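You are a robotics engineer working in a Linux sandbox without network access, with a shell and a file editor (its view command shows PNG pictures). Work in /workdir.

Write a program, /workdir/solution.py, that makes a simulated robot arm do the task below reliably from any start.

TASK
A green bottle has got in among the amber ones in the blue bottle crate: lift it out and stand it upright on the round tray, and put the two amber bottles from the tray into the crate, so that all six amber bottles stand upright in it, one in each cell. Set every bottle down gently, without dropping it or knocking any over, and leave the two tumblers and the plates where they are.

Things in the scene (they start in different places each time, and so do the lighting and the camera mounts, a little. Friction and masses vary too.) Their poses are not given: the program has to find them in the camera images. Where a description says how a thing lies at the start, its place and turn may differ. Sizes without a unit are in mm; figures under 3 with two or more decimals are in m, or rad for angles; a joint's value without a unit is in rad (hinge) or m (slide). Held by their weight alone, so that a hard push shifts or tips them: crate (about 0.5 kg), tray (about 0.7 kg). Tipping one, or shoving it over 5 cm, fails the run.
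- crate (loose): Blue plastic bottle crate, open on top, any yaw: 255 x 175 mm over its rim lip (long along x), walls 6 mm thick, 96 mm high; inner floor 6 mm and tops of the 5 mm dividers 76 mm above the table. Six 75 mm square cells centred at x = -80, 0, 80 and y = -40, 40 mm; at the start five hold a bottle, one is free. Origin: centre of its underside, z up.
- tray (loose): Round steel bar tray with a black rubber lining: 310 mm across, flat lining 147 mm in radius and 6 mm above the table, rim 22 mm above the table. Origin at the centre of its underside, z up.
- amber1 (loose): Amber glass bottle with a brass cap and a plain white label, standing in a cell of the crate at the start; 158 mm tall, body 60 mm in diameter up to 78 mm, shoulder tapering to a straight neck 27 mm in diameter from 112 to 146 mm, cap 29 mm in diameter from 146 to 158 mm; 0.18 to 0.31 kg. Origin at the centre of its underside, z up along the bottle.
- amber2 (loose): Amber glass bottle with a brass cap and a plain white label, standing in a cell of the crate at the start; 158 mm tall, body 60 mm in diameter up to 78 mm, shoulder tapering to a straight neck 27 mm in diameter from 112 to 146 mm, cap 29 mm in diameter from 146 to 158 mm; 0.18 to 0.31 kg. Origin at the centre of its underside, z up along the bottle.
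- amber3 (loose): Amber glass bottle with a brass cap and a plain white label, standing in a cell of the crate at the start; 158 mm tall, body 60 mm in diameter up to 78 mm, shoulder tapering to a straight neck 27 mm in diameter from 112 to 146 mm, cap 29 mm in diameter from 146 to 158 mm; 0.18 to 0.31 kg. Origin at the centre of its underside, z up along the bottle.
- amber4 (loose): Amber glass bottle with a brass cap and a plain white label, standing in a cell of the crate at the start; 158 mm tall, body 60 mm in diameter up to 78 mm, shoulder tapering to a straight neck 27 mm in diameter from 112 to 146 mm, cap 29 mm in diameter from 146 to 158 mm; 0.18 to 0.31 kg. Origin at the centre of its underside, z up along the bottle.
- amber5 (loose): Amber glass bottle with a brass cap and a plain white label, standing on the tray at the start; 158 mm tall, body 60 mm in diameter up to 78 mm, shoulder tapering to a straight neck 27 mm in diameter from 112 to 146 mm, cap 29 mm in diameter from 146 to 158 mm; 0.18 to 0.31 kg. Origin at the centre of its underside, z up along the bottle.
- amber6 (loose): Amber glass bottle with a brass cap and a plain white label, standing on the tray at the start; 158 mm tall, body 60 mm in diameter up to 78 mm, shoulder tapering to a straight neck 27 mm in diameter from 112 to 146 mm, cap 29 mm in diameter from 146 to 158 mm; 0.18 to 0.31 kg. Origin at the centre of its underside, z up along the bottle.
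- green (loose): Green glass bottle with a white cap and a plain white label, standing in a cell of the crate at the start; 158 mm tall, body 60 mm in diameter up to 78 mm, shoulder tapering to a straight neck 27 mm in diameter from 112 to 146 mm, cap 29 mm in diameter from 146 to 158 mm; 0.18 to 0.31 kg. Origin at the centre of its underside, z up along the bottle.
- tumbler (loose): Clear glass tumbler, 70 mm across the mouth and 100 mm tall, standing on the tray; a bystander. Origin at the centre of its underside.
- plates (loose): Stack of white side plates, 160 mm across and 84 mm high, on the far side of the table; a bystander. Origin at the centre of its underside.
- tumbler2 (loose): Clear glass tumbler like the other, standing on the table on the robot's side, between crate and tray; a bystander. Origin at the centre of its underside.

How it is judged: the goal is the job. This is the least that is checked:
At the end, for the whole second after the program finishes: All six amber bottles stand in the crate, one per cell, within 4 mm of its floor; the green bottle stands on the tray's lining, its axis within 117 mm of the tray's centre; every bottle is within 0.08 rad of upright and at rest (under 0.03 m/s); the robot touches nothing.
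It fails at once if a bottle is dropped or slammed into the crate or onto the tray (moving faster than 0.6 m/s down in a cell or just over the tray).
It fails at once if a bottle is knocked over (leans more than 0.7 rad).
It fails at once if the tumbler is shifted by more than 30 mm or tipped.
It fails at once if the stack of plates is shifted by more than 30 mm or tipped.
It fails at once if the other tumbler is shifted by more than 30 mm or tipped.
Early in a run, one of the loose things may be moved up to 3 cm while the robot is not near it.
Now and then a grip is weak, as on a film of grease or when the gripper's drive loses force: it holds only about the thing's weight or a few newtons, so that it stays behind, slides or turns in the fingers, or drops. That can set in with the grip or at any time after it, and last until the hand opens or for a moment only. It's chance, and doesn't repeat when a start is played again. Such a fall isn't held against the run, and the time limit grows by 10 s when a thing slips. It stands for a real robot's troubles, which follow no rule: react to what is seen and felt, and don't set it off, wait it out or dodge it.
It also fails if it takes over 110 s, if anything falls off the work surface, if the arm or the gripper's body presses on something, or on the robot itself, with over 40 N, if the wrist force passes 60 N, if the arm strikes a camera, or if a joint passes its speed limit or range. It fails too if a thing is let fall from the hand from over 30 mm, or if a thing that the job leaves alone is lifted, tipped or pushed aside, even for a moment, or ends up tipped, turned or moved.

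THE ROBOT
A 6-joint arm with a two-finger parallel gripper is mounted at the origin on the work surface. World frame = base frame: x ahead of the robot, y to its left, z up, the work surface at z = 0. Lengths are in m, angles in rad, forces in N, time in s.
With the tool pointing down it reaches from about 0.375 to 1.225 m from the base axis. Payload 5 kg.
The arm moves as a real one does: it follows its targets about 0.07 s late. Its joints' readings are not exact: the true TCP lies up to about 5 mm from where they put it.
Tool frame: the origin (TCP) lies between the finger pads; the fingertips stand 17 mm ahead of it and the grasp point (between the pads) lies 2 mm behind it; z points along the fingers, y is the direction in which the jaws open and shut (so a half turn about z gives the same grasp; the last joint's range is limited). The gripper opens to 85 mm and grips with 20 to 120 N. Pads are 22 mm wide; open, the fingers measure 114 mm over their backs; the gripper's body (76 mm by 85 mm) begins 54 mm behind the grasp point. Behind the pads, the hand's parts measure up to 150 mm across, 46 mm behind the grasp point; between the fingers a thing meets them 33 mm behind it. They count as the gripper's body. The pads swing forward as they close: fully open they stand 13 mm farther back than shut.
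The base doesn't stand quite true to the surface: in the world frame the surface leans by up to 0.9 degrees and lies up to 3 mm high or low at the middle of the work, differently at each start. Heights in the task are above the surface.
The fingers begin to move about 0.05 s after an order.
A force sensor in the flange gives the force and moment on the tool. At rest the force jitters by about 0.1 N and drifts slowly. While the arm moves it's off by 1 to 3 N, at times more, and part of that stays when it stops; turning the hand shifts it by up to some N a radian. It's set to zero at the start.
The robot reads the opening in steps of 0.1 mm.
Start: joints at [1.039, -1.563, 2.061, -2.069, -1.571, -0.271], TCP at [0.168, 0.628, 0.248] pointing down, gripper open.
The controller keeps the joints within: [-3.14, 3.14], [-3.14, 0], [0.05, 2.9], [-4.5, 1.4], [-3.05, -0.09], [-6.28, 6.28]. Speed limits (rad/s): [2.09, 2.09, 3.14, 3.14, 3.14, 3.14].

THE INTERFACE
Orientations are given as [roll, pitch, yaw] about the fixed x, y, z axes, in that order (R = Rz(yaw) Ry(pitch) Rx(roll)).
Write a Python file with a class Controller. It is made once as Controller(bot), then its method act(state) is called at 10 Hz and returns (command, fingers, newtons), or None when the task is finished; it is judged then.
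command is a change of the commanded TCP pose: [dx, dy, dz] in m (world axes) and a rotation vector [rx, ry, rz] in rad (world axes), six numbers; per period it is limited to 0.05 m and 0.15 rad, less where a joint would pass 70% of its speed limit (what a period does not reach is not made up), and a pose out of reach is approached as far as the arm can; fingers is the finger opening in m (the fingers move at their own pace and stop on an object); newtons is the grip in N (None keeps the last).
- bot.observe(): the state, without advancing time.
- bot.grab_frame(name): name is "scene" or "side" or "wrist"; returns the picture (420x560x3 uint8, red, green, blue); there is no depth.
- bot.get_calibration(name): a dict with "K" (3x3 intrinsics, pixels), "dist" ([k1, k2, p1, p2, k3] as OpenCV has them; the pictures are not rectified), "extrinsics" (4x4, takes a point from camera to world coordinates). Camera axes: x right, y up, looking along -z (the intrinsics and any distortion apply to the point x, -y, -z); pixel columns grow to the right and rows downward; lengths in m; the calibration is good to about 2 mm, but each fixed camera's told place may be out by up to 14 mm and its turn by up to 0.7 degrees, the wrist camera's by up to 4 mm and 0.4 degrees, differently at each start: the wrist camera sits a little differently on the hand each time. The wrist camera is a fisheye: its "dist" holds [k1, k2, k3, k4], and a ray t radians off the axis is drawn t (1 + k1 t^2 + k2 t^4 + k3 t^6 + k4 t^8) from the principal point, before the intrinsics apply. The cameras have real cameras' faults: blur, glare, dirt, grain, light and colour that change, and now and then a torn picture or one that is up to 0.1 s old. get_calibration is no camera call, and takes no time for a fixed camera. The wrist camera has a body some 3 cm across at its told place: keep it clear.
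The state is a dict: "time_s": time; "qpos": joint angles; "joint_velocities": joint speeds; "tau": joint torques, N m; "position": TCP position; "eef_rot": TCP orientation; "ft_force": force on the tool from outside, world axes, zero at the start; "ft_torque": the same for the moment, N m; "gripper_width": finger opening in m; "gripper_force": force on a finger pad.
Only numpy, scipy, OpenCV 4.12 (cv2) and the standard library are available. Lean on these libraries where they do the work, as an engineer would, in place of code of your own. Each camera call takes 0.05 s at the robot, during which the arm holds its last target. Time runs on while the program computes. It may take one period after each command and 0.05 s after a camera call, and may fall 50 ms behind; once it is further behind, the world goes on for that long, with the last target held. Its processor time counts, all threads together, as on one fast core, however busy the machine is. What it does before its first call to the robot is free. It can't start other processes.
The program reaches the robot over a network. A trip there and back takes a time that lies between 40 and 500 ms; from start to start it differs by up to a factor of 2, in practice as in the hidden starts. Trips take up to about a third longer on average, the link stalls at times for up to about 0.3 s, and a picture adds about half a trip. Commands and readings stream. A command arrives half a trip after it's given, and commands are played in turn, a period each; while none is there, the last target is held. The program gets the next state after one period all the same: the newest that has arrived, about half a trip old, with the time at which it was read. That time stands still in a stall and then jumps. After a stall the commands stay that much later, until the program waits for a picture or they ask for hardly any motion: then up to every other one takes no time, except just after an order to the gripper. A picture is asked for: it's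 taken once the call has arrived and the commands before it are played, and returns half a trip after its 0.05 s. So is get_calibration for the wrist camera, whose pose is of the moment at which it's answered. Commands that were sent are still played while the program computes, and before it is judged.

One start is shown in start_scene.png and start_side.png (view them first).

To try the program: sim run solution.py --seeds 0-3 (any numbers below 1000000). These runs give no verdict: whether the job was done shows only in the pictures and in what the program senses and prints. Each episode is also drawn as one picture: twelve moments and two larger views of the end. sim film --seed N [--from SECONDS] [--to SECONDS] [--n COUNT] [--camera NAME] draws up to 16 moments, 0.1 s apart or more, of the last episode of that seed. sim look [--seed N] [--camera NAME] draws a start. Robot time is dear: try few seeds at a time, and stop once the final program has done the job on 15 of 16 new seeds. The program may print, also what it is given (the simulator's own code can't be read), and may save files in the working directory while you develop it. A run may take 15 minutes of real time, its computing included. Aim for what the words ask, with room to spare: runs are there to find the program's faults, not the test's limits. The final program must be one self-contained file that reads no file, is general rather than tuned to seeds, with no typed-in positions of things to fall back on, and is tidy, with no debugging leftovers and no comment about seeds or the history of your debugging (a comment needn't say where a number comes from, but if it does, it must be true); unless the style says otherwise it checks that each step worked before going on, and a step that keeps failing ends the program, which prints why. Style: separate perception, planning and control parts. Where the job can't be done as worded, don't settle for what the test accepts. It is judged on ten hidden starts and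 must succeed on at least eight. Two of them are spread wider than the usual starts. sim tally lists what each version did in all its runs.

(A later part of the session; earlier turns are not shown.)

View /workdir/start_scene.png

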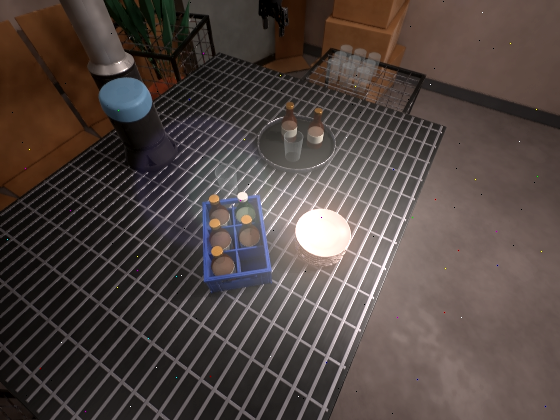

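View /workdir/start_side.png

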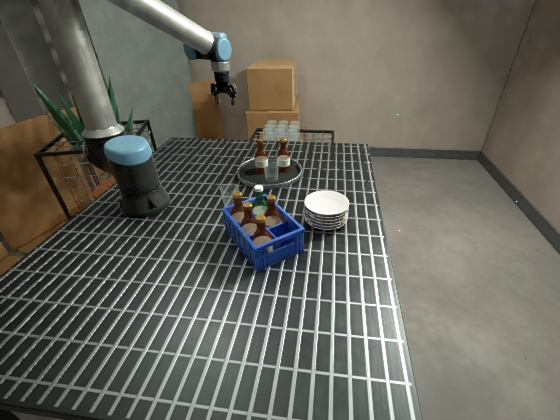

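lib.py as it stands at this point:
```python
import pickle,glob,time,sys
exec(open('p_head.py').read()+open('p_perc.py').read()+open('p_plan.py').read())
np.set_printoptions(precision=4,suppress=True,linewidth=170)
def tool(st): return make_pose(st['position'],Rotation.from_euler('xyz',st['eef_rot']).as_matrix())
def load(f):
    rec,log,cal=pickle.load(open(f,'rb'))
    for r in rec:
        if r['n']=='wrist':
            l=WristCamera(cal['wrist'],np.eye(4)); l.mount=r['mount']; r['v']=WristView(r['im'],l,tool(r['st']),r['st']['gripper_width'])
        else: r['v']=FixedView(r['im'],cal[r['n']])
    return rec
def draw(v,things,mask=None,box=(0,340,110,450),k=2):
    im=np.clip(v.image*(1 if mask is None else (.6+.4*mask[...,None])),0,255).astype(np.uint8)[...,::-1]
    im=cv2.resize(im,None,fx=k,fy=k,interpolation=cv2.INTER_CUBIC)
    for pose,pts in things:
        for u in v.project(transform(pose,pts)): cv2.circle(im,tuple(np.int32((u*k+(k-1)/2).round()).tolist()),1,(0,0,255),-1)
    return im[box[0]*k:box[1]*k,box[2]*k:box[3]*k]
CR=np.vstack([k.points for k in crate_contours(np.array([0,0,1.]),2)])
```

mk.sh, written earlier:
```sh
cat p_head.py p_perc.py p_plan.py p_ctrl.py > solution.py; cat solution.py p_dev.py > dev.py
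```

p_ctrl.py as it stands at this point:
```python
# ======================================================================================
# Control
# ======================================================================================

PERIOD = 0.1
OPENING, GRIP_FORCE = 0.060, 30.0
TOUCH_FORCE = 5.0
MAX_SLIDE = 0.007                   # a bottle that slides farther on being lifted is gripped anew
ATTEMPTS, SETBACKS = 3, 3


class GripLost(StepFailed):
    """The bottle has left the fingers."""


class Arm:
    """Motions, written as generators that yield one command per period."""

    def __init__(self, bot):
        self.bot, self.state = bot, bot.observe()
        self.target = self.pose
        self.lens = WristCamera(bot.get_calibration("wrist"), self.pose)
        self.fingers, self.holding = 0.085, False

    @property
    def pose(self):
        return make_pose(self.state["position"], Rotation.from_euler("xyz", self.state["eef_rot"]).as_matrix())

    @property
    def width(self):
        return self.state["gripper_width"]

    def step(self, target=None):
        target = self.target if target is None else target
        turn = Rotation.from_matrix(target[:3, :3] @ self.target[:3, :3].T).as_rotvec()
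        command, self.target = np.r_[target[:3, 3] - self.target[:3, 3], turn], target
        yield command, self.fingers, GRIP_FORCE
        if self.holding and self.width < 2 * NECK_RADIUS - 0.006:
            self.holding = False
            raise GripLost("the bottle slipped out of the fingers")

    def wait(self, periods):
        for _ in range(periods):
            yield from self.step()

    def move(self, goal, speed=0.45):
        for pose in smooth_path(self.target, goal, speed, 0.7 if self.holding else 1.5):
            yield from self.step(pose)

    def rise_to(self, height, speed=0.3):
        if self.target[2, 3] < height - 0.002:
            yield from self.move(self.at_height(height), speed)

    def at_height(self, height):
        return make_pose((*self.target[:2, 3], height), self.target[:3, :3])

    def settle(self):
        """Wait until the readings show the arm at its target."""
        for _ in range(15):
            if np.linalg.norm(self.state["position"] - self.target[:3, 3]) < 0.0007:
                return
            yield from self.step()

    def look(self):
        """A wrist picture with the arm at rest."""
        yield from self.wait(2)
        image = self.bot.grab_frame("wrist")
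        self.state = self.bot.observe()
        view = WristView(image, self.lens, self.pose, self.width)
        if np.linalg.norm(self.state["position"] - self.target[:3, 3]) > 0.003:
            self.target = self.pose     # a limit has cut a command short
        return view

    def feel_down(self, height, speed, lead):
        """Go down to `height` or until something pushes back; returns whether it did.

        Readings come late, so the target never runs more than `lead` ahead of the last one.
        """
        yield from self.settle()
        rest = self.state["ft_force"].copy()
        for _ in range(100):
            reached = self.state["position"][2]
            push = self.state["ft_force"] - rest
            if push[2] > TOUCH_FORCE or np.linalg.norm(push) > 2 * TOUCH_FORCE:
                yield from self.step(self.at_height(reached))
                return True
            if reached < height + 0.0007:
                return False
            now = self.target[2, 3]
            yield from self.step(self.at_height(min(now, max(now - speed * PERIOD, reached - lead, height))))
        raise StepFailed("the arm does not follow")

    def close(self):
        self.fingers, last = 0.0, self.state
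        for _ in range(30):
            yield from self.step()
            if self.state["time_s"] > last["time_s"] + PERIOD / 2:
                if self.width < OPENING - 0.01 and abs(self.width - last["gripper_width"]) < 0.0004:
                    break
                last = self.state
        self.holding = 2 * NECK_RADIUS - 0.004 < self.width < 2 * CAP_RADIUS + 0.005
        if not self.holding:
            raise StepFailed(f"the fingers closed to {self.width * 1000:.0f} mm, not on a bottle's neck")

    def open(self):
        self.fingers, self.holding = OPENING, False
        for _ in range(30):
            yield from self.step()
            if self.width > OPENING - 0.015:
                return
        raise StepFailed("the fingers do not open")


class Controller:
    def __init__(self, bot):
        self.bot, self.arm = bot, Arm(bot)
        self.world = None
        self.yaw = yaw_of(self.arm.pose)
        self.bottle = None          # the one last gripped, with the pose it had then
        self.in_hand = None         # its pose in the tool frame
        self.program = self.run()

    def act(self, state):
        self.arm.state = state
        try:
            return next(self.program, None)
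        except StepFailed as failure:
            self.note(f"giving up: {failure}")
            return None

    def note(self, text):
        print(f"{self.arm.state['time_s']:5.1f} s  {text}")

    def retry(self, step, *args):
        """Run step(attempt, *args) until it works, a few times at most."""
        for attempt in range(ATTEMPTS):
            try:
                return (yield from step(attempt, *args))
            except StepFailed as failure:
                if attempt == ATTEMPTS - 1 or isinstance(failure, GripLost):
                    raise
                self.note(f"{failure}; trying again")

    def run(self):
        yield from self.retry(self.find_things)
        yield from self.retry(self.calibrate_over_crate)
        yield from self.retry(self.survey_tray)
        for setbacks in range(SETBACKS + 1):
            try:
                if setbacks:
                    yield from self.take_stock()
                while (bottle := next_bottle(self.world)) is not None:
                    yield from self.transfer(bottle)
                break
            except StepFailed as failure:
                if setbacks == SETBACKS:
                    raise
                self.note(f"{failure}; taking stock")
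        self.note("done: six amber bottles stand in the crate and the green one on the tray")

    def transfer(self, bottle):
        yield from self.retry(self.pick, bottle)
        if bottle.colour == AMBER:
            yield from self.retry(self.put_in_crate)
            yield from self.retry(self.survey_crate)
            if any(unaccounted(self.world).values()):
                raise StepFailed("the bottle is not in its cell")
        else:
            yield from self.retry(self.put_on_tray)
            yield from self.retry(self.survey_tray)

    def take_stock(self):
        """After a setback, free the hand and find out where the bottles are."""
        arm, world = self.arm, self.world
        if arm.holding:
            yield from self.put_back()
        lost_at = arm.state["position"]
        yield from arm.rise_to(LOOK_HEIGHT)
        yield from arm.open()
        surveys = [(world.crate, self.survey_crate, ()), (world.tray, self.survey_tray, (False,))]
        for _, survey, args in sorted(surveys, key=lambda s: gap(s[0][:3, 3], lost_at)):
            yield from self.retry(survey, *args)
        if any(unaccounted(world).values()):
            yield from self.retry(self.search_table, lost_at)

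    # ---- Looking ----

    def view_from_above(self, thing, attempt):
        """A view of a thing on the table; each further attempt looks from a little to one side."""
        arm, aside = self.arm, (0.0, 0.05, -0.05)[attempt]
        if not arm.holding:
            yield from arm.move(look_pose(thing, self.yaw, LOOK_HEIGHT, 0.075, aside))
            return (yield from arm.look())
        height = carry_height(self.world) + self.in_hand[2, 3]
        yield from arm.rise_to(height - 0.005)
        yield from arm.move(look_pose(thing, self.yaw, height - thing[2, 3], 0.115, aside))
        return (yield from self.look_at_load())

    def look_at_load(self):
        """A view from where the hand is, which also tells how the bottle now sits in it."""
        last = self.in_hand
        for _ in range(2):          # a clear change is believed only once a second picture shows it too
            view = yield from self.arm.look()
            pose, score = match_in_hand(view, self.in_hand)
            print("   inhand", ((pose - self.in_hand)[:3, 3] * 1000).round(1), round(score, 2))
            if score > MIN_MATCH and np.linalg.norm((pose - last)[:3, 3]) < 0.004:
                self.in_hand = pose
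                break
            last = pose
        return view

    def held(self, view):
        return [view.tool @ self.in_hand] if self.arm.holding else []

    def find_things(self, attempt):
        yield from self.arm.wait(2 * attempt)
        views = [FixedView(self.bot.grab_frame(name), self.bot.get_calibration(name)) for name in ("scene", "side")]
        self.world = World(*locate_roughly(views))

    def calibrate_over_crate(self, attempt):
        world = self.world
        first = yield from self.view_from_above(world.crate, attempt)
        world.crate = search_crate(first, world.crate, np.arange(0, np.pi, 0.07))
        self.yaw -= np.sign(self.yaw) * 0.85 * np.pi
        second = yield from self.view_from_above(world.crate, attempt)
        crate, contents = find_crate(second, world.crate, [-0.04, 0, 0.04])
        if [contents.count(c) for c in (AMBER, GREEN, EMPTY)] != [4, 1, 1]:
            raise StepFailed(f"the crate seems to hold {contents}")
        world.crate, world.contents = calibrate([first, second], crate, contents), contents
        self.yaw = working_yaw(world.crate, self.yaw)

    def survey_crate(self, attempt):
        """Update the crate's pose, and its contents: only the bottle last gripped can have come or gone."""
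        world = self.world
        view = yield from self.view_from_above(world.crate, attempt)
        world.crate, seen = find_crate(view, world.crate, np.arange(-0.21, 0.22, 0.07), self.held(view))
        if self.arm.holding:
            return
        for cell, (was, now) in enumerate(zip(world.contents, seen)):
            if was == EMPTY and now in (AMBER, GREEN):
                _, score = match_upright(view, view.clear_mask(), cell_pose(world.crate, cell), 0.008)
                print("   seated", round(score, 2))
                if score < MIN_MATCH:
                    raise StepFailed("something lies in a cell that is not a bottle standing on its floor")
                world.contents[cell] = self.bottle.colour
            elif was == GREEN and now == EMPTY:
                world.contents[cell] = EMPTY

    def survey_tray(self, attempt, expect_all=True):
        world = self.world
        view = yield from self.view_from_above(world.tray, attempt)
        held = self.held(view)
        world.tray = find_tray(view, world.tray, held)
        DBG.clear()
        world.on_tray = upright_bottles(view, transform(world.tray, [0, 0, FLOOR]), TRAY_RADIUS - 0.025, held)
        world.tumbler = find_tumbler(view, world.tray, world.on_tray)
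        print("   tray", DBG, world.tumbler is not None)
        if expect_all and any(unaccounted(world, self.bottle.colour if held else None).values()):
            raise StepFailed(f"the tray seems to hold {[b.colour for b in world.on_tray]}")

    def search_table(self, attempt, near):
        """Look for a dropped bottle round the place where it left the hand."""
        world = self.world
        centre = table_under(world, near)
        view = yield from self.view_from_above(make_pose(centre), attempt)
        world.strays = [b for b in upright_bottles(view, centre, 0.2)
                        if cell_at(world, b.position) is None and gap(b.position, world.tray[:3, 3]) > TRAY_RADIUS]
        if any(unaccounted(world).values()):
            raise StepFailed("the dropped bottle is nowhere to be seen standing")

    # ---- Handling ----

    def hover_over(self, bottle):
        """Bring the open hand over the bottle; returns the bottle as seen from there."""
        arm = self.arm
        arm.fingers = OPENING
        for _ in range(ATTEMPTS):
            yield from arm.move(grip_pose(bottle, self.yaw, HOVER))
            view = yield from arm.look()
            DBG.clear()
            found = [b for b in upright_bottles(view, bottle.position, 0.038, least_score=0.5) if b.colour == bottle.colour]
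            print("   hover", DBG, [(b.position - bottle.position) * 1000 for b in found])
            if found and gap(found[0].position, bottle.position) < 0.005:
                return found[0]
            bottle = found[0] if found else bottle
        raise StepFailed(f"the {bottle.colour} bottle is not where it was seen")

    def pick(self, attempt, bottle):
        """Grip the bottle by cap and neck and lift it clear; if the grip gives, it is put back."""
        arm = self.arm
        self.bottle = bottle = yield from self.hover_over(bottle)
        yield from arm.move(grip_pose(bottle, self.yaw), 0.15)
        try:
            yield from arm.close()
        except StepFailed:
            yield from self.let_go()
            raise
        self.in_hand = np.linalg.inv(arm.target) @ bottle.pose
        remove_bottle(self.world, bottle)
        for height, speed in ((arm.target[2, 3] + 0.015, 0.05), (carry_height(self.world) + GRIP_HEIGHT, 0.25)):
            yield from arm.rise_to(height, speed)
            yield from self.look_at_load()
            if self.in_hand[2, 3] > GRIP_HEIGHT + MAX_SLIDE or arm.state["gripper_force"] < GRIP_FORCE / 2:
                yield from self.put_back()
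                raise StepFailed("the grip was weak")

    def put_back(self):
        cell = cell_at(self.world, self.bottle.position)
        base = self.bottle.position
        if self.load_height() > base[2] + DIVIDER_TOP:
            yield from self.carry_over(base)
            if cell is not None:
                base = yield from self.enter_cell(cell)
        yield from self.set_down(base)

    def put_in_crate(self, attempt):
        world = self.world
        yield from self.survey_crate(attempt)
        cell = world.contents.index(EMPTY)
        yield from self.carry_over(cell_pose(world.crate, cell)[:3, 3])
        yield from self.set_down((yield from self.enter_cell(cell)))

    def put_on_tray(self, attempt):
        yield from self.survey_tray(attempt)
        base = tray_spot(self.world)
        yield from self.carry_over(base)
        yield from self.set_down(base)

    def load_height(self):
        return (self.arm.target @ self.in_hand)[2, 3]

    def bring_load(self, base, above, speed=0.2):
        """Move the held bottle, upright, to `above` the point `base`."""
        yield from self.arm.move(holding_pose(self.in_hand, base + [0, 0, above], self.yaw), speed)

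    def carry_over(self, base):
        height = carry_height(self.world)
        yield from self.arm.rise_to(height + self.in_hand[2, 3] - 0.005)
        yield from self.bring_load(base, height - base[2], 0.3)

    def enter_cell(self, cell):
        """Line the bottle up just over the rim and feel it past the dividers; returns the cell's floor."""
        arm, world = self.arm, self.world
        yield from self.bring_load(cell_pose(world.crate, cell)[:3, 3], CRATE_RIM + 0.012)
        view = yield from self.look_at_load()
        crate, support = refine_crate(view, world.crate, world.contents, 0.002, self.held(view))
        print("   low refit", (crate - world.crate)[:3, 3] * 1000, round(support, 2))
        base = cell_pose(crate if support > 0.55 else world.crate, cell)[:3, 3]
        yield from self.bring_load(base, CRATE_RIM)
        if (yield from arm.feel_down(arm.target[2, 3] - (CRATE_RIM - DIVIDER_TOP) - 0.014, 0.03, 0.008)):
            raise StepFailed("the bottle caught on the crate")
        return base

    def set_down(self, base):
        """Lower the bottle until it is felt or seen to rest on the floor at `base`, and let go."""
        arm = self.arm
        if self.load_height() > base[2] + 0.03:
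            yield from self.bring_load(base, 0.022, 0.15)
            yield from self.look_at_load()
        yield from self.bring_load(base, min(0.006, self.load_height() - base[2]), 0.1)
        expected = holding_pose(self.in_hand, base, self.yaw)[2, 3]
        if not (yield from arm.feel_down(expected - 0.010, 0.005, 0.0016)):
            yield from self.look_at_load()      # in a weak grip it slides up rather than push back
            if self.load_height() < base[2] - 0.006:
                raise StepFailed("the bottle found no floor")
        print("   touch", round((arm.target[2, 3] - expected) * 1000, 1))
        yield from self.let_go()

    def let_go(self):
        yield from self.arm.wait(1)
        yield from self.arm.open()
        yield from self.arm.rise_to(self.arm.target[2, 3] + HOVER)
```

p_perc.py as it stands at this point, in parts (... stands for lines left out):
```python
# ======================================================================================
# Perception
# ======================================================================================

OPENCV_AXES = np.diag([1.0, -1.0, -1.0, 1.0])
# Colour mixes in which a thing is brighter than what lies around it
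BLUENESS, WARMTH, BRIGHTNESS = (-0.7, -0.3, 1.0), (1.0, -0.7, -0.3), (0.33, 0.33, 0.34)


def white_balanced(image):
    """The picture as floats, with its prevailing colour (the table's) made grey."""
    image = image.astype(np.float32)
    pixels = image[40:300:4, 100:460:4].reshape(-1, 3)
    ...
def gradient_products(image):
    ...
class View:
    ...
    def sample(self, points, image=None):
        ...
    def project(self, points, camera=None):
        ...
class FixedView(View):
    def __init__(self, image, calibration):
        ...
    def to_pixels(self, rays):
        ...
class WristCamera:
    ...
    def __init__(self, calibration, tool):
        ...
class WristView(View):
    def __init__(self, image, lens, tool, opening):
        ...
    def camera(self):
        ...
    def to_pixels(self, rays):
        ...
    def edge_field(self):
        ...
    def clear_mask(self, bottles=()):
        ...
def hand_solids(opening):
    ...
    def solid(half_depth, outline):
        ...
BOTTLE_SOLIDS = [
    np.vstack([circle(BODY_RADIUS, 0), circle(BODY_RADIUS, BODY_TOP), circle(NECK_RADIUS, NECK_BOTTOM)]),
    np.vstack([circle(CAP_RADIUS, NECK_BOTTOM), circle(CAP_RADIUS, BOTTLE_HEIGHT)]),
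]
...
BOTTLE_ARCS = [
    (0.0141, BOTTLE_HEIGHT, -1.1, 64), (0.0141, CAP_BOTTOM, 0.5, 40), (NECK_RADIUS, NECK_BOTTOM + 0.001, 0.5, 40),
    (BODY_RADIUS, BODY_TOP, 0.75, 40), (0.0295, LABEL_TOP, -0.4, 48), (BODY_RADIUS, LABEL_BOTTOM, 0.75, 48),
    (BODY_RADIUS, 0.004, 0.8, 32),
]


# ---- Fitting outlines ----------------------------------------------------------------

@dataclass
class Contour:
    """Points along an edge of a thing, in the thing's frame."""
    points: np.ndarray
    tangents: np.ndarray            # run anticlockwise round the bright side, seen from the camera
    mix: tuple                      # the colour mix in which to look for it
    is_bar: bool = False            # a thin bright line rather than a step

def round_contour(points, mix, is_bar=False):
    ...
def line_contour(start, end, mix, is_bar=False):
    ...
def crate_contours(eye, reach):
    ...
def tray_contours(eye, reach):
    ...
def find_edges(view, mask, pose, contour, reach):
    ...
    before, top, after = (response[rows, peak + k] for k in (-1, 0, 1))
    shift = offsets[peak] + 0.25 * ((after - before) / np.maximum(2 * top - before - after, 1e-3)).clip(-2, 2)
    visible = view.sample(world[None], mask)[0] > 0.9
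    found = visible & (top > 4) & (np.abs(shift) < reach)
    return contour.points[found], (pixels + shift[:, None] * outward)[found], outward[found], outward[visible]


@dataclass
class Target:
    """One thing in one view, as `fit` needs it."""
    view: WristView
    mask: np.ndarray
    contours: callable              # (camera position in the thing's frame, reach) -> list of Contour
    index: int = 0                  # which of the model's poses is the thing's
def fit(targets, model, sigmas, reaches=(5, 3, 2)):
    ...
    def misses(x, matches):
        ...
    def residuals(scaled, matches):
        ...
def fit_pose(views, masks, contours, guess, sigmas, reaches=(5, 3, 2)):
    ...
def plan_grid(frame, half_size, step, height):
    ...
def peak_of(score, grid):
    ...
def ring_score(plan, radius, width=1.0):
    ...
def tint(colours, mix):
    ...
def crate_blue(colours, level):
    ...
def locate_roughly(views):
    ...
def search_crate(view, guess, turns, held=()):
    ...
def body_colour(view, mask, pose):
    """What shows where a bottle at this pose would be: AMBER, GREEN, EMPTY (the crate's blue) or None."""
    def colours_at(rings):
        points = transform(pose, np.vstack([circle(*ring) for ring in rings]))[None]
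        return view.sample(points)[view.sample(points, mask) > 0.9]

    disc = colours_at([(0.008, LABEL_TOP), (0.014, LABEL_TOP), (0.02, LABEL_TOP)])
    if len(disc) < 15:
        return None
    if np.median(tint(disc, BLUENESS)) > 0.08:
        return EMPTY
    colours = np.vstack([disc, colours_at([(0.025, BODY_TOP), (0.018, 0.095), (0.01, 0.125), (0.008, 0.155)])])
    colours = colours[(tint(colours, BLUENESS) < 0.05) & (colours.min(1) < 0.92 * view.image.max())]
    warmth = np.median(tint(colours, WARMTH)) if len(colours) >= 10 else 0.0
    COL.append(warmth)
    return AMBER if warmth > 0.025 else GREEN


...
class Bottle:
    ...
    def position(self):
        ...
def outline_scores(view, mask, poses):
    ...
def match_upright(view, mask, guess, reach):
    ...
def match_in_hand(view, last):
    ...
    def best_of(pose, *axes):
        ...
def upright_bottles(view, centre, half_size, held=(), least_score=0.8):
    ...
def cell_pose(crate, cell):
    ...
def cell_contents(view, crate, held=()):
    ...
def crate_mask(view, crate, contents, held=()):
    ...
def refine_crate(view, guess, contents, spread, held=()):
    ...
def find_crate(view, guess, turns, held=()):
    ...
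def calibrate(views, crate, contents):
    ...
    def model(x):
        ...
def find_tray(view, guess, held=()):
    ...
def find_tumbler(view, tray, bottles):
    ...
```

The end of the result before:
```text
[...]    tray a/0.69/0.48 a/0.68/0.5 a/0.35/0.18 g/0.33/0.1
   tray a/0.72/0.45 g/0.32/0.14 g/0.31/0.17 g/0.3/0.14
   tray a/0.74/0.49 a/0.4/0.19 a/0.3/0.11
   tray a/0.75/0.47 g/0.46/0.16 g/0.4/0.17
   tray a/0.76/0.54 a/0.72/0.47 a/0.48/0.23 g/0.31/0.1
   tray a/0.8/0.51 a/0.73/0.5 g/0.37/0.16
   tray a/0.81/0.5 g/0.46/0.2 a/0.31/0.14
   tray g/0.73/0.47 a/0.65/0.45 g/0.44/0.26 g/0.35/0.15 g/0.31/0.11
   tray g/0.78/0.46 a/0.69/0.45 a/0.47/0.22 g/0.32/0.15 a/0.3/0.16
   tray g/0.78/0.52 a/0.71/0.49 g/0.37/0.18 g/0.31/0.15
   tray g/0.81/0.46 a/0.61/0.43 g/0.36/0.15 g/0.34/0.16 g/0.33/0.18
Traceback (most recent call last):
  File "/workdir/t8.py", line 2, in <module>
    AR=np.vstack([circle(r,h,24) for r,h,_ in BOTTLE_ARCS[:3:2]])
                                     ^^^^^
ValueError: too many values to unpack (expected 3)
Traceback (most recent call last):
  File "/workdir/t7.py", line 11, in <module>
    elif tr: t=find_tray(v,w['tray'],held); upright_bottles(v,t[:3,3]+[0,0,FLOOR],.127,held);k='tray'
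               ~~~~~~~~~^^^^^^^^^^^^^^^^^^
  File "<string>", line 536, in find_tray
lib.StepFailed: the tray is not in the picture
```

```bash
cd /workdir; python3 - <<'E'
s=open('p_ctrl.py').read()
s=s.replace('''        self.fingers, self.holding = 0.085, False
''','''        self.fingers, self.holding = 0.085, False
        self.rest_force = np.zeros(3)
''')
a=s.index("    def settle");b=s.index("    def close")
s=s[:a]+'''    def look(self):
        """A wrist picture with the arm at rest. The force sensor is tared at the same time."""
        yield from self.wait(2)
        image = self.bot.grab_frame("wrist")
        self.state = self.bot.observe()
        self.rest_force = self.state["ft_force"].copy()
        if np.linalg.norm(self.state["position"] - self.target[:3, 3]) > 0.003:
            self.target = self.pose     # a limit has cut a command short
        return WristView(image, self.lens, self.pose, self.width)

    def feel_down(self, *stages):
        """Go down in stages of (height, speed) until something pushes back; returns whether it did.

        Readings come late, so the target never runs more than FEEL_LEAD ahead of the last one.
        """
        bottom = stages[-1][0]
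        for _ in range(100):
            reached, now = self.state["position"][2], self.target[2, 3]
            push = self.state["ft_force"] - self.rest_force
            if push[2] > TOUCH_FORCE or np.linalg.norm(push) > 2 * TOUCH_FORCE:
                yield from self.step(self.at_height(min(reached, now + 0.01)))
                return True
            if reached < bottom + 0.0007:
                return False
            speed = next((speed for height, speed in stages if now > height), stages[-1][1])
            lowest = max(now - speed * PERIOD, reached - speed * FEEL_LEAD, bottom)
            yield from self.step(self.at_height(min(now, lowest)))
        raise StepFailed("the arm does not follow")

'''+s[b:]
s=s.replace("TOUCH_FORCE = 5.0\n","TOUCH_FORCE = 5.0\nFEEL_LEAD = 0.32                    # s of travel\n")
a=s.index("        last = self.in_hand\n");b=s.index("    def held(")
s=s[:a]+'''        view = yield from self.arm.look()
        DBG.clear()
        if match_in_hand(view, self.in_hand) is not self.in_hand:
            view = yield from self.arm.look()   # a change is believed once a second picture shows it too
            self.in_hand = match_in_hand(view, self.in_hand)
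            print("   inhand", round(self.arm.state["time_s"], 1), DBG)
        return view

'''+s[b:]
a=s.index("    def put_back");b=s.index("    def put_in_crate")
s=s[:a]+'''    def put_back(self):
        """Return the held bottle to where it was taken from."""
        base = self.bottle.position
        if gap(self.load_position(), base) > 0.01 or self.load_position()[2] > base[2] + 0.03:
            cell = cell_at(self.world, base)
            yield from self.carry_over(base)
            if cell is not None:
                base = yield from self.enter_cell(cell)
            yield from self.set_down(base)
        elif self.load_position()[2] > base[2] + 0.002:
            yield from self.touch_down(base)
        else:
            yield from self.let_go()

'''+s[b:]
s=s.replace('''    def load_height(self):
        return (self.arm.target @ self.in_hand)[2, 3]''','''    def load_position(self):
        return (self.arm.target @ self.in_hand)[:3, 3]''')
s=s.replace("arm.feel_down(arm.target[2, 3] - (CRATE_RIM - DIVIDER_TOP) - 0.014, 0.03, 0.008)","arm.feel_down((arm.target[2, 3] - (CRATE_RIM - DIVIDER_TOP) - 0.012, 0.025))")
a=s.index("    def set_down");b=s.index("    def let_go")
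s=s[:a]+'''    def set_down(self, base):
        """Lower the bottle from straight above `base`, checking on the way how far it hangs down."""
        yield from self.bring_load(base, 0.024)
        yield from self.look_at_load()
        yield from self.bring_load(base, min(0.011, self.load_position()[2] - base[2]), 0.05)
        yield from self.touch_down(base)

    def touch_down(self, base):
        """Creep down until the bottle is felt or seen to rest on the floor, and let go."""
        arm = self.arm
        expected = arm.target[2, 3] - (self.load_position()[2] - base[2])
        if not (yield from arm.feel_down((expected + 0.005, 0.01), (expected - 0.009, 0.005))):
            yield from self.look_at_load()      # in a weak grip it slides up rather than push back
            if self.load_position()[2] < base[2] - 0.006:
                raise StepFailed("the bottle found no floor")
        print("   touch", round((arm.target[2, 3] - expected) * 1000, 1))
        yield from self.let_go()

'''+s[b:]
open('p_ctrl.py','w').write(s)
E
cat > p_inj.py <<'E'
_D=Controller
class Controller(_D):
    n=0;t=0;was=False
    def act(s,st):
        r=_D.act(s,st)
        if s.arm.holding and not s.was: s.n+=1; s.t=0
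        s.was=s.arm.holding; s.t+=1
        if r and s.n==GRASP and WHEN<=s.t<WHEN+3 and s.arm.holding: print('inject',st['time_s'],st['position']); return r[0],.036,r[2]
        return r
E
sh mk.sh; (cat dev.py; echo "GRASP,WHEN=1,36"; cat p_inj.py) > inj.py; sim run inj.py --seeds 11; (cat dev.py; echo "GRASP,WHEN=2,22"; cat p_inj.py) > inj2.py; sim run inj2.py --seeds 12;  (cat dev.py; echo "GRASP,WHEN=1,18"; cat p_inj.py) > inj3.py; sim run inj3.py --seeds 13
```

```text
seed 11: ran (47.02 s, 2.42 s of it while the program computed)
  peaks (forces smoothed over 0.04 s; joint_speed as a share of its limit): {'wrist_N': 3.04, 'joint_speed': 0.5}
  printed:
       tray [('a', 0.81, 0.5), ('a', 0.7, 0.48), ('g', 0.39, 0.21), ('g', 0.31, 0.11)] True
       hover [('a', 0.67, 0.47)] [array([1.  , 0.75, 0.  ])]
    inject 17.05 [ 0.4809 -0.0637  0.3372]
    inject 17.1417 [ 0.4808 -0.0253  0.3372]
    inject 17.2417 [0.4772 0.016  0.3372]
     17.7 s  the bottle slipped out of the fingers; taking stock
       tray [('a', 0.74, 0.49), ('g', 0.41, 0.22), ('g', 0.35, 0.14), ('g', 0.3, 0.14)] True
     24.2 s  the dropped bottle is nowhere to be seen standing; trying again
     25.3 s  the dropped bottle is nowhere to be seen standing; trying again
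     26.5 s  the dropped bottle is nowhere to be seen standing; taking stock
       tray [('a', 0.74, 0.49), ('g', 0.4, 0.21), ('g', 0.35, 0.14), ('g', 0.31, 0.11), ('g', 0.3, 0.14)] True
     33.3 s  the dropped bottle is nowhere to be seen standing; trying again
     34.5 s  the dropped bottle is nowhere to be seen standing; trying again
     35.7 s  the dropped bottle is nowhere to be seen standing; taking stock
       tray [('a', 0.75, 0.5), ('g', 0.41, 0.22), ('g', 0.35, 0.14)] True
     43.2 s  the dropped bottle is nowhere to be seen standing; trying again
     44.3 s  the dropped bottle is nowhere to be seen standing; trying again
     45.5 s  giving up: the dropped bottle is nowhere to be seen standing
    /workdir/data/run_212208.pkl
seed 11 drawn, picture: /workdir/pics/film_20_11.png
1 run
seed 12: ran (52.08 s, 2.83 s of it while the program computed)
  peaks (forces smoothed over 0.04 s; joint_speed as a share of its limit): {'wrist_N': 4.77, 'joint_speed': 0.48}
  printed:
      8.7 s  the crate seems to hold ['empty', 'amber', 'amber', 'amber', 'amber', 'amber']; trying again
       tray [('a', 0.72, 0.48), ('a', 0.65, 0.47), ('g', 0.37, 0.15), ('g', 0.36, 0.26), ('g', 0.32, 0.15)] True
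       hover [('a', 0.64, 0.48)] [array([-0.75,  0.25,  0.  ])]
       inhand 19.8 [(array([-0.9,  1. , 15. ]), 0.23, 0.46), (array([-0.9,  1. , 15. ]), 0.23, 0.46)]
     20.9 s  the grip was weak; trying again
       hover [('a', 0.65, 0.48)] [array([-0.5,  0.5,  0. ])]
    inject 25.3583 [0.6118 0.3528 0.3466]
    inject 25.8083 [0.6117 0.3528 0.3468]
    inject 25.9 [0.6118 0.3525 0.3468]
     26.4 s  the bottle slipped out of the fingers; taking stock
       tray [('a', 0.65, 0.45), ('a', 0.49, 0.18), ('g', 0.37, 0.22), ('g', 0.34, 0.14)] True
     32.5 s  the dropped bottle is nowhere to be seen standing; trying again
     33.6 s  the dropped bottle is nowhere to be seen standing; trying again
     34.9 s  the dropped bottle is nowhere to be seen standing; taking stock
       tray [('a', 0.65, 0.45), ('a', 0.47, 0.16), ('g', 0.38, 0.22), ('g', 0.31, 0.16)] True
     40.3 s  the dropped bottle is nowhere to be seen standing; trying again
     41.4 s  the dropped bottle is nowhere to be seen standing; trying again
     42.7 s  the dropped bottle is nowhere to be seen standing; taking stock
       tray [('a', 0.66, 0.46), ('a', 0.46, 0.16), ('g', 0.37, 0.21), ('g', 0.3, 0.14)] True
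     48.1 s  the dropped bottle is nowhere to be seen standing; trying again
     49.3 s  the dropped bottle is nowhere to be seen standing; trying again
     50.5 s  giving up: the dropped bottle is nowhere to be seen standing
    /workdir/data/run_212818.pkl
seed 12 drawn, picture: /workdir/pics/film_21_12.png
1 run
seed 13: ran (49.51 s, 2.48 s of it while the program computed)
  peaks (forces smoothed over 0.04 s; joint_speed as a share of its limit): {'wrist_N': 5.07, 'joint_speed': 0.48}
  printed:
       tray [('a', 0.8, 0.51), ('a', 0.69, 0.49), ('a', 0.33, 0.25), ('g', 0.31, 0.18), ('g', 0.3, 0.11)] True
       hover [('a', 0.66, 0.51)] [array([-0.5 ,  0.75,  0.  ])]
    inject 16.7833 [0.5387 0.3186 0.2817]
    inject 16.8833 [0.5388 0.3186 0.3022]
    inject 16.975 [0.5386 0.3186 0.3185]
     17.8 s  the bottle slipped out of the fingers; taking stock
       tray [('a', 0.67, 0.47), ('g', 0.38, 0.22)] True
     25.0 s  the dropped bottle is nowhere to be seen standing; trying again
     26.2 s  the dropped bottle is nowhere to be seen standing; trying again
     27.6 s  the dropped bottle is nowhere to be seen standing; taking stock
       tray [('a', 0.68, 0.47), ('g', 0.37, 0.21), ('a', 0.3, 0.2)] True
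     34.8 s  the dropped bottle is nowhere to be seen standing; trying again
     36.0 s  the dropped bottle is nowhere to be seen standing; trying again
     37.4 s  the dropped bottle is nowhere to be seen standing; taking stock
       tray [('a', 0.67, 0.46), ('g', 0.38, 0.21)] True
     45.3 s  the dropped bottle is nowhere to be seen standing; trying again
     46.6 s  the dropped bottle is nowhere to be seen standing; trying again
     47.9 s  giving up: the dropped bottle is nowhere to be seen standing
    /workdir/data/run_213294.pkl
seed 13 drawn, picture: /workdir/pics/film_22_13.png
1 run
```

```bash
cd /workdir; python3 - <<'E'
import pickle,cv2,numpy as np
rows=[]
for f,ks in (('212208',(-1,-4,-5)),('212818',(3,-1,-4)),('213294',(-1,-4,-5))):
    rec,_,_=pickle.load(open(f'data/run_{f}.pkl','rb'))
    rows.append(np.hstack([cv2.resize(rec[k]['im'][0:300,90:470,::-1],None,fx=1.6,fy=1.6) for k in ks]))
cv2.imwrite('m.png',np.vstack(rows))
E
```

View /workdir/m.png

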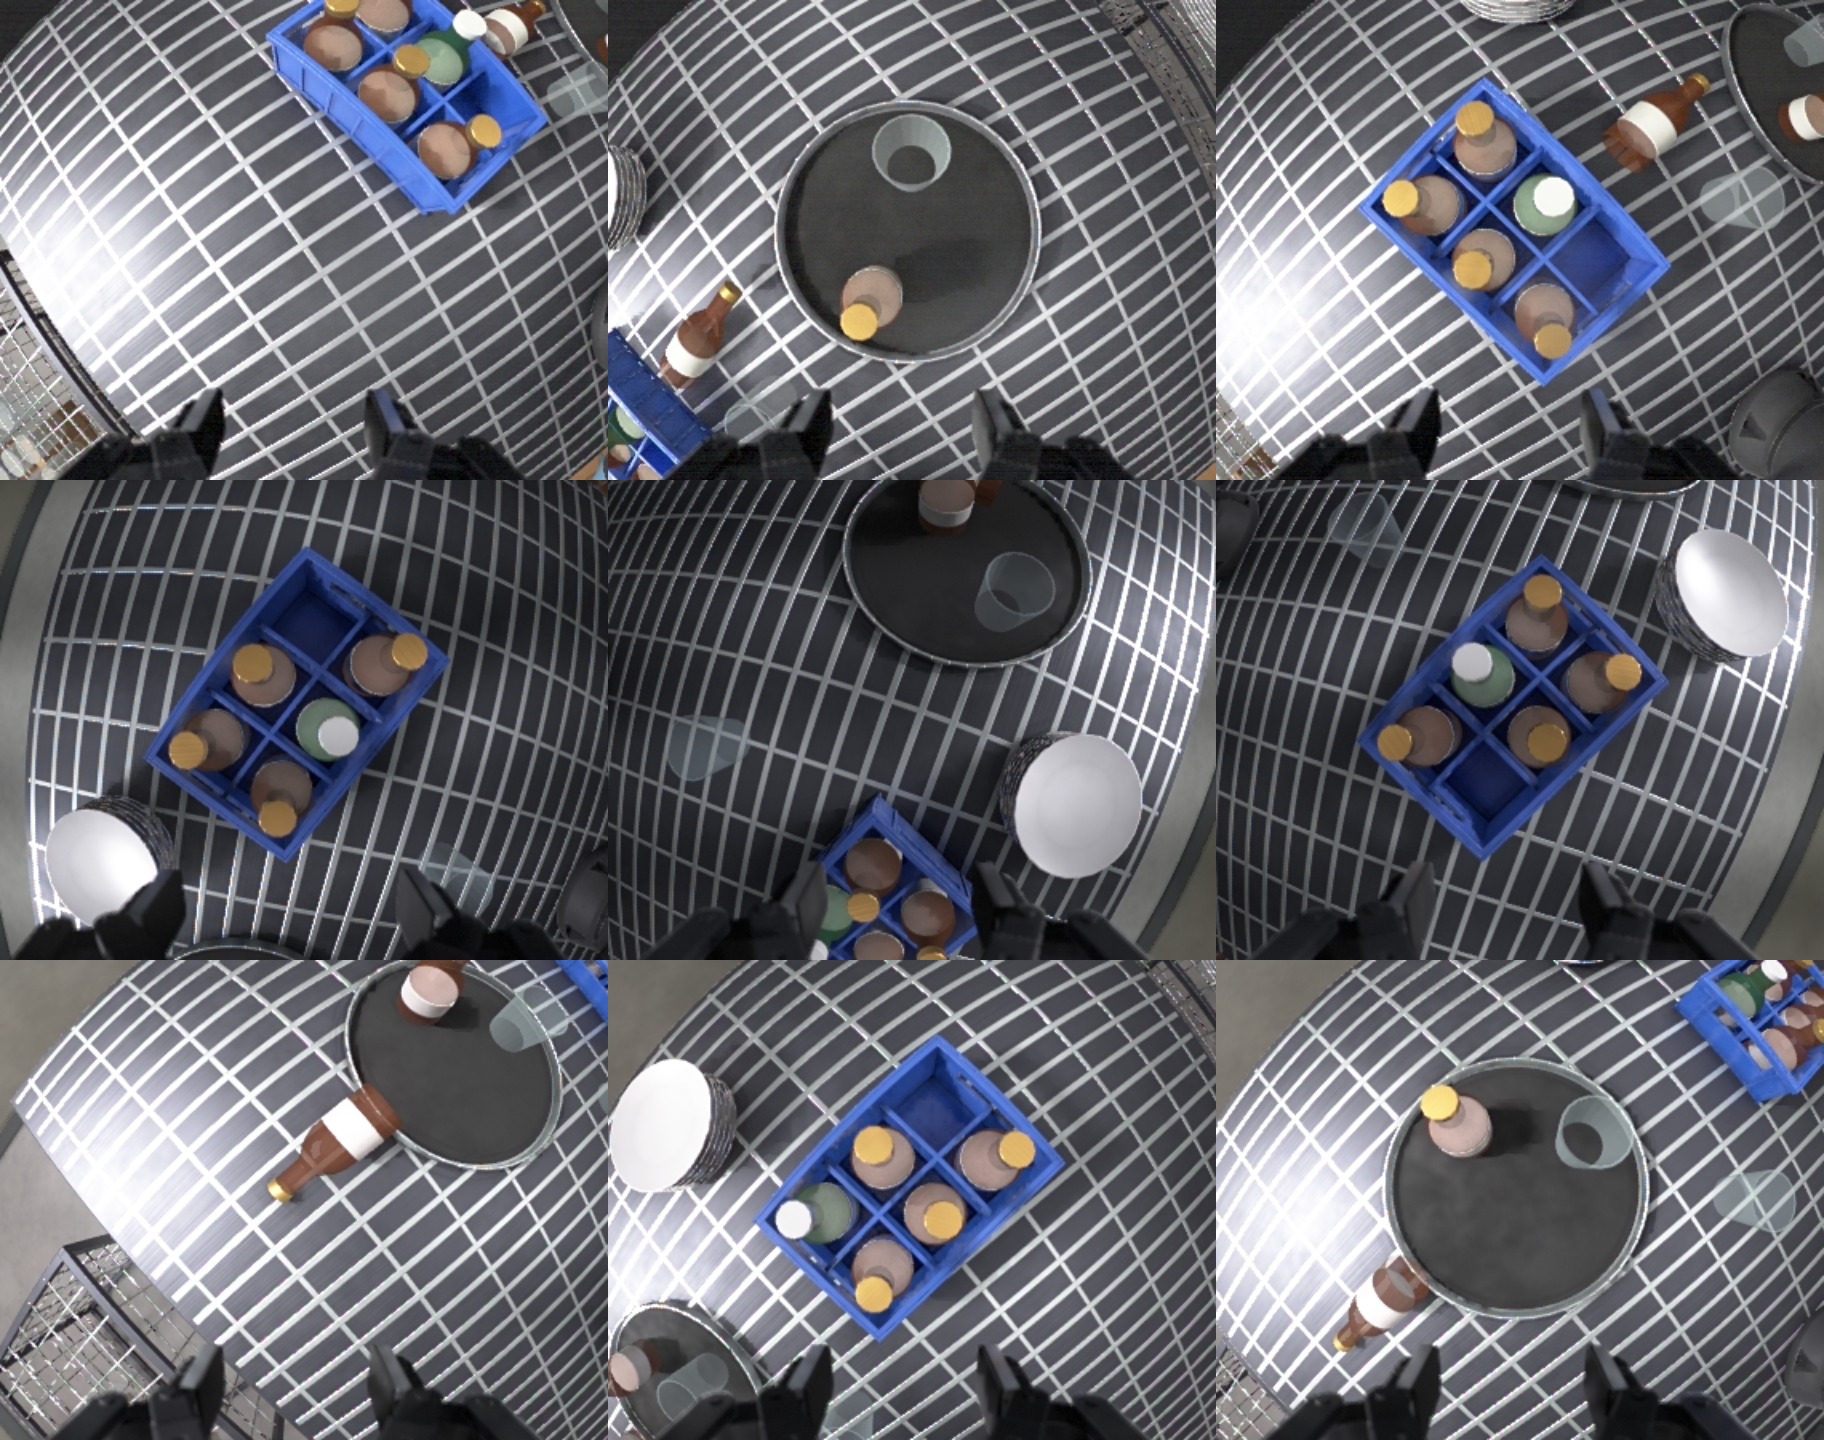

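```bash
cd /workdir; cat > t10.py <<'E'
from lib import *
import lib
def feats(view,mask,pose):
    def colours_at(rings):
        points = transform(pose, np.vstack([circle(*ring) for ring in rings]))[None]
        return view.sample(points)[view.sample(points, mask) > 0.9]
    c=colours_at([(0.008, LABEL_TOP), (0.014, LABEL_TOP), (0.02, LABEL_TOP),(0.025, BODY_TOP), (0.018, 0.095), (0.01, 0.125), (0.008, 0.155)])
    c=c[(tint(c, BLUENESS) < 0.05) & (c.min(1) < 0.92 * view.image.max())]
    if len(c)<10: return [0,0,0]
    return [np.median(tint(c,WARMTH)),np.median(tint(c,(1,-1,0))),np.percentile(tint(c,(1,-1,0)),25)]
G=[];A=[]
for f in sorted(glob.glob('data/run*'))[1:]:
    R=load(f)
    w=R[4]['world'] if R[4]['world']['contents'] else R[6]['world']
    gi=list(w['contents']).index('green')
    for r in R[2:]:
        if r['st']['time_s']>30 or r['holding'] or r['v'].tool[2,3]<.3 or gap(r['v'].tool[:3,3],w['crate'][:3,3])>.15: continue
        v=r['v'];m=v.clear_mask()
        for i,c in enumerate(w['contents']):
            if c!='empty': (G if i==gi else A).append(feats(v,m,cell_pose(w['crate'],i)))
print(np.sort(G,0)[-6:].T,np.sort(A,0)[:6].T,sep='\n')
E
python3 t10.py
```

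```text
[[0.0044 0.0089 0.0171 0.023  0.0359 0.0365]
 [0.     0.     0.     0.     0.0159 0.0171]
 [0.     0.     0.     0.     0.     0.    ]]
[[0.0276 0.0284 0.0327 0.0329 0.035  0.0352]
 [0.     0.     0.     0.     0.     0.    ]
 [0.     0.     0.     0.     0.     0.    ]]
```

```bash
cd /workdir; python3 - <<'E'
s=open('t10.py').read()
a=s.index("    c=c[(tint");b=s.index("G=[]")
s=s[:a]+'''    c=c[(tint(c, BLUENESS) < 0.05)]
    g=tint(c,(-1,1,0)); 
    return [np.mean(g>.015),np.mean(g>.025),np.mean(g<-.03),np.mean(g<-.05),np.percentile(g,10)+np.percentile(g,90),np.mean(g)]
'''+s[b:].replace("print(np.sort(G,0)[-6:].T,np.sort(A,0)[:6].T,sep='\\n')","print(len(G),len(A));print(np.percentile(G,[0,5,50,95,100],axis=0).T,np.percentile(A,[0,5,50,95,100],axis=0).T,sep='\\n')")
s=s.replace("r['st']['time_s']>30 or","r['st']['time_s']>30 or (r['world']['contents'] and 'green' not in r['world']['contents']) or")
open('t10.py','w').write(s)
E
python3 t10.py
```

```text
41 164
[[0.0119 0.0602 0.3869 0.6914 0.7143]
 [0.     0.0119 0.3512 0.6786 0.6905]
 [0.     0.     0.     0.     0.    ]
 [0.     0.     0.     0.     0.    ]
 [0.0013 0.0073 0.0747 0.1184 0.1211]
 [0.0008 0.0027 0.0252 0.0487 0.0615]]
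[[ 0.      0.      0.      0.      0.    ]
 [ 0.      0.      0.      0.      0.    ]
 [ 0.0179  0.1667  1.      1.      1.    ]
 [ 0.0119  0.0961  0.994   1.      1.    ]
 [-0.3841 -0.3576 -0.2515 -0.0464 -0.0006]
 [-0.1987 -0.18   -0.1259 -0.0136 -0.0021]]
```

```bash
cd /workdir; python3 - <<'E'
s=open('p_perc.py').read()
a=s.index("    colours = colours[(tint(colours, BLUENESS) < 0.05)");b=s.index("@dataclass\nclass Bottle")
s=s[:a]+'''    colours = colours[tint(colours, BLUENESS) < 0.05]
    greenness, warmth = tint(colours, GREENNESS), tint(colours, WARMTH)
    green = greenness > 0.015
    amber = (greenness < -0.03) | ((warmth > 0.15) & ~green)
    COL.append((int(amber.sum()),int(green.sum())))
    return AMBER if amber.sum() > green.sum() else GREEN


'''+s[b:]
s=s.replace("BLUENESS, WARMTH, BRIGHTNESS = (-0.7, -0.3, 1.0), (1.0, -0.7, -0.3), (0.33, 0.33, 0.34)","BLUENESS, GREENNESS, WARMTH, BRIGHTNESS = (-0.7, -0.3, 1.0), (-1.0, 1.0, 0.0), (1.0, 0.0, -1.0), (0.33, 0.33, 0.34)")
s=s.replace("# Colour mixes in which a thing is brighter than what lies around it","# Mixes of red, green and blue")
open('p_perc.py','w').write(s)
s=open('t10.py').read()
a=s.index("def feats");b=s.index("G=[]")
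s=s[:a]+"def feats(v,m,p):\n    COL.clear();body_colour(v,m,p);return [*COL[0],COL[0][0]-COL[0][1]]\n"+s[b:]
open('t10.py','w').write(s)
s=open('p_ctrl.py').read()
s=s.replace('''        lost_at = arm.state["position"]
''','').replace("gap(s[0][:3, 3], lost_at)","gap(s[0][:3, 3], arm.last_held_at)").replace("self.search_table, lost_at","self.search_table, arm.last_held_at")
s=s.replace('''        self.rest_force = np.zeros(3)
''','''        self.rest_force = np.zeros(3)
        self.last_held_at = self.state["position"]
''').replace('''        if self.holding and self.width < 2 * NECK_RADIUS - 0.006:
            self.holding = False
            raise GripLost("the bottle slipped out of the fingers")
''','''        if self.holding:
            if self.width < 2 * NECK_RADIUS - 0.006:
                self.holding = False
                raise GripLost("the bottle slipped out of the fingers")
            self.last_held_at = self.state["position"]
''')
open('p_ctrl.py','w').write(s)
E
python3 t10.py; sh mk.sh; sim run dev.py --seeds 0,14-18 | grep -v drawn
```

```text
41 164
[[   0.    0.    0.    0.    0.]
 [   2.   10.   65.  116.  120.]
 [-120. -116.  -65.  -10.   -2.]]
[[  3.    40.15 168.   168.   168.  ]
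 [  0.     0.     0.     0.     0.  ]
 [  3.    40.15 168.   168.   168.  ]]
seed 0: ran (70.24 s, 2.06 s of it while the program computed)
  peaks (forces smoothed over 0.04 s; joint_speed as a share of its limit): {'wrist_N': 22.91, 'joint_speed': 0.5}
  printed:
       tray [('g', 0.64, 0.35), ('a', 0.63, 0.37), ('a', 0.47, 0.25), ('g', 0.3, 0.12)] True
      9.8 s  the tray seems to hold ['green', 'amber']; trying again
       tray [('g', 0.67, 0.34), ('a', 0.67, 0.37), ('a', 0.46, 0.25), ('g', 0.3, 0.16)] True
     10.8 s  the tray seems to hold ['green', 'amber']; trying again
       tray [('a', 0.69, 0.38), ('a', 0.59, 0.37)] True
       hover [('a', 0.73, 0.46)] [array([-1.5,  2. ,  0. ])]
       low refit [-0.5095  0.9463 -1.272 ] 0.86
       touch -0.9
       seated 0.37
       hover [('g', 0.44, 0.26)] [array([ 1.  , -2.25,  0.  ])]
       tray [('a', 0.63, 0.38), ('a', 0.43, 0.23)] True
       touch 1.7
       tray [('g', 0.63, 0.35), ('a', 0.61, 0.38), ('a', 0.41, 0.18)] True
       hover [('a', 0.65, 0.46)] [array([-0.25,  0.75,  0.  ])]
       low refit [-0.6799  1.2928 -0.5572] 0.82
       touch -0.0
       seated 0.42
     68.8 s  done: six amber bottles stand in the crate and the green one on the tray
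    /workdir/data/run_215263.pkl
seed 14: ran (70.91 s, 2.03 s of it while the program computed)
  peaks (forces smoothed over 0.04 s; joint_speed as a share of its limit): {'wrist_N': 20.56, 'joint_speed': 0.48}
  printed:
       tray [('a', 0.74, 0.48), ('a', 0.65, 0.44), ('g', 0.45, 0.23)] True
       hover [('a', 0.6, 0.45)] [array([-0.75,  0.  ,  0.  ])]
       low refit [ 0.2414 -0.3712  0.1208] 1.0
       touch -0.4
       seated 0.45
       hover [('g', 0.55, 0.38)] [array([-1.75,  3.25,  0.  ])]
       inhand 41.6 [(array([ 1.1,  0. , -5. ]), 0.34, 0.39), (array([ 1.1,  0. , -5. ]), 0.34, 0.39)]
       tray [('a', 0.66, 0.44), ('g', 0.43, 0.2)] True
       touch 2.7
       tray [('g', 0.76, 0.46), ('a', 0.65, 0.46), ('g', 0.45, 0.22)] True
       hover [('a', 0.75, 0.53)] [array([0.5, 0. , 0. ])]
       low refit [0.8912 1.4474 0.7215] 1.0
       touch 1.1
       seated 0.46
     69.4 s  done: six amber bottles stand in the crate and the green one on the tray
    /workdir/data/run_215224.pkl
seed 15: ran (62.32 s, 1.78 s of it while the program computed)
  peaks (forces smoothed over 0.04 s; joint_speed as a share of its limit): {'wrist_N': 15.02, 'joint_speed': 0.49}
  printed:
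       tray [('a', 0.76, 0.47), ('a', 0.71, 0.45), ('g', 0.36, 0.21)] True
       hover [('a', 0.68, 0.49)] [array([ 0.  , -1.25,  0.  ])]
       low refit [ 0.7541 -1.4239  1.8661] 0.63
       touch -0.6
       seated 0.45
       hover [('g', 0.55, 0.44)] [array([ 0.75, -2.25,  0.  ])]
       tray [('a', 0.75, 0.45), ('g', 0.41, 0.17)] True
       inhand 38.7 [(array([-1.6,  0. , -3. ]), 0.42, 0.47), (array([-1.6,  0. , -3. ]), 0.42, 0.47)]
       touch 2.7
       tray [('a', 0.73, 0.46), ('g', 0.71, 0.42), ('g', 0.36, 0.2)] True
       hover [('a', 0.74, 0.55)] [array([ 0., -1.,  0.])]
       low refit [ 0.2913 -1.2701  0.2148] 0.81
       touch 0.4
       seated 0.45
     60.9 s  done: six amber bottles stand in the crate and the green one on the tray
    /workdir/data/run_215183.pkl
seed 16: ran (67.36 s, 1.75 s of it while the program computed)
  peaks (forces smoothed over 0.04 s; joint_speed as a share of its limit): {'wrist_N': 20.48, 'joint_speed': 0.47}
  printed:
       tray [('a', 0.73, 0.5), ('a', 0.66, 0.45), ('g', 0.45, 0.24), ('g', 0.35, 0.15), ('g', 0.35, 0.16), ('g', 0.33, 0.16), ('g', 0.3, 0.11)] True
       hover [('a', 0.74, 0.54)] [array([0.5, 0.5, 0. ])]
       low refit [1.3723 0.9902 0.9278] 0.99
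       touch 0.9
       seated 0.49
       hover [('g', 0.59, 0.39)] [array([4.25, 1.25, 0.  ])]
       tray [('a', 0.76, 0.44), ('g', 0.4, 0.18), ('g', 0.34, 0.18)] True
       touch -1.7
       tray [('g', 0.79, 0.49), ('a', 0.65, 0.43), ('g', 0.43, 0.22), ('g', 0.36, 0.16), ('g', 0.32, 0.18), ('g', 0.32, 0.12), ('g', 0.3, 0.13)] True
       hover [('a', 0.63, 0.49)] [array([-0.5, -0.5,  0. ])]
       low refit [ 1.602   0.0142 -0.2823] 0.95
       touch 2.2
       seated 0.51
     65.9 s  done: six amber bottles stand in the crate and the green one on the tray
    /workdir/data/run_215240.pkl
seed 17: ran (63.13 s, 1.63 s of it while the program computed)
  peaks (forces smoothed over 0.04 s; joint_speed as a share of its limit): {'wrist_N': 16.22, 'joint_speed': 0.5}
  printed:
       tray [('a', 0.8, 0.49), ('a', 0.71, 0.46), ('g', 0.36, 0.21), ('a', 0.33, 0.1), ('g', 0.33, 0.19)] True
       hover [('a', 0.77, 0.55)] [array([1.75, 0.  , 0.  ])]
       low refit [ 1.8809  1.3922 -0.2662] 0.93
       touch 2.2
       seated 0.46
       hover [('g', 0.68, 0.54)] [array([-0.25, -2.5 ,  0.  ])]
       tray [('a', 0.78, 0.47), ('g', 0.4, 0.26), ('a', 0.37, 0.17), ('a', 0.37, 0.18)] True
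       touch -0.2
       tray [('g', 0.8, 0.51), ('a', 0.74, 0.48), ('g', 0.39, 0.22), ('a', 0.35, 0.14), ('g', 0.33, 0.18), ('g', 0.32, 0.19)] True
       hover [('a', 0.68, 0.52)] [array([0.25, 1.  , 0.  ])]
       low refit [2.2795 0.6972 1.1125] 0.91
       touch -2.0
       seated 0.46
     61.7 s  done: six amber bottles stand in the crate and the green one on the tray
    /workdir/data/run_215816.pkl
seed 18: ran (72.21 s, 1.97 s of it while the program computed)
  peaks (forces smoothed over 0.04 s; joint_speed as a share of its limit): {'wrist_N': 22.25, 'joint_speed': 0.48}
  printed:
       tray [('a', 0.7, 0.48), ('a', 0.69, 0.46), ('a', 0.37, 0.24), ('g', 0.3, 0.15)] True
       hover [('a', 0.77, 0.54)] [array([1.25, 0.  , 0.  ])]
       low refit [ 1.7736 -0.0848 -1.6517] 1.0
       touch 2.1
       seated 0.46
       hover [('g', 0.65, 0.55)] [array([-0.75, -2.5 ,  0.  ])]
       tray [('a', 0.7, 0.47), ('g', 0.42, 0.25), ('g', 0.3, 0.15)] True
       touch 0.4
       tray [('g', 0.76, 0.51), ('a', 0.68, 0.47), ('g', 0.33, 0.19), ('g', 0.31, 0.14)] True
       hover [('a', 0.74, 0.51)] [array([ 0. , -1.5,  0. ])]
       low refit [ 1.1569 -0.9145 -0.3107] 0.8
       touch 1.3
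       seated 0.46
     70.7 s  done: six amber bottles stand in the crate and the green one on the tray
    /workdir/data/run_215883.pkl
6 run
```

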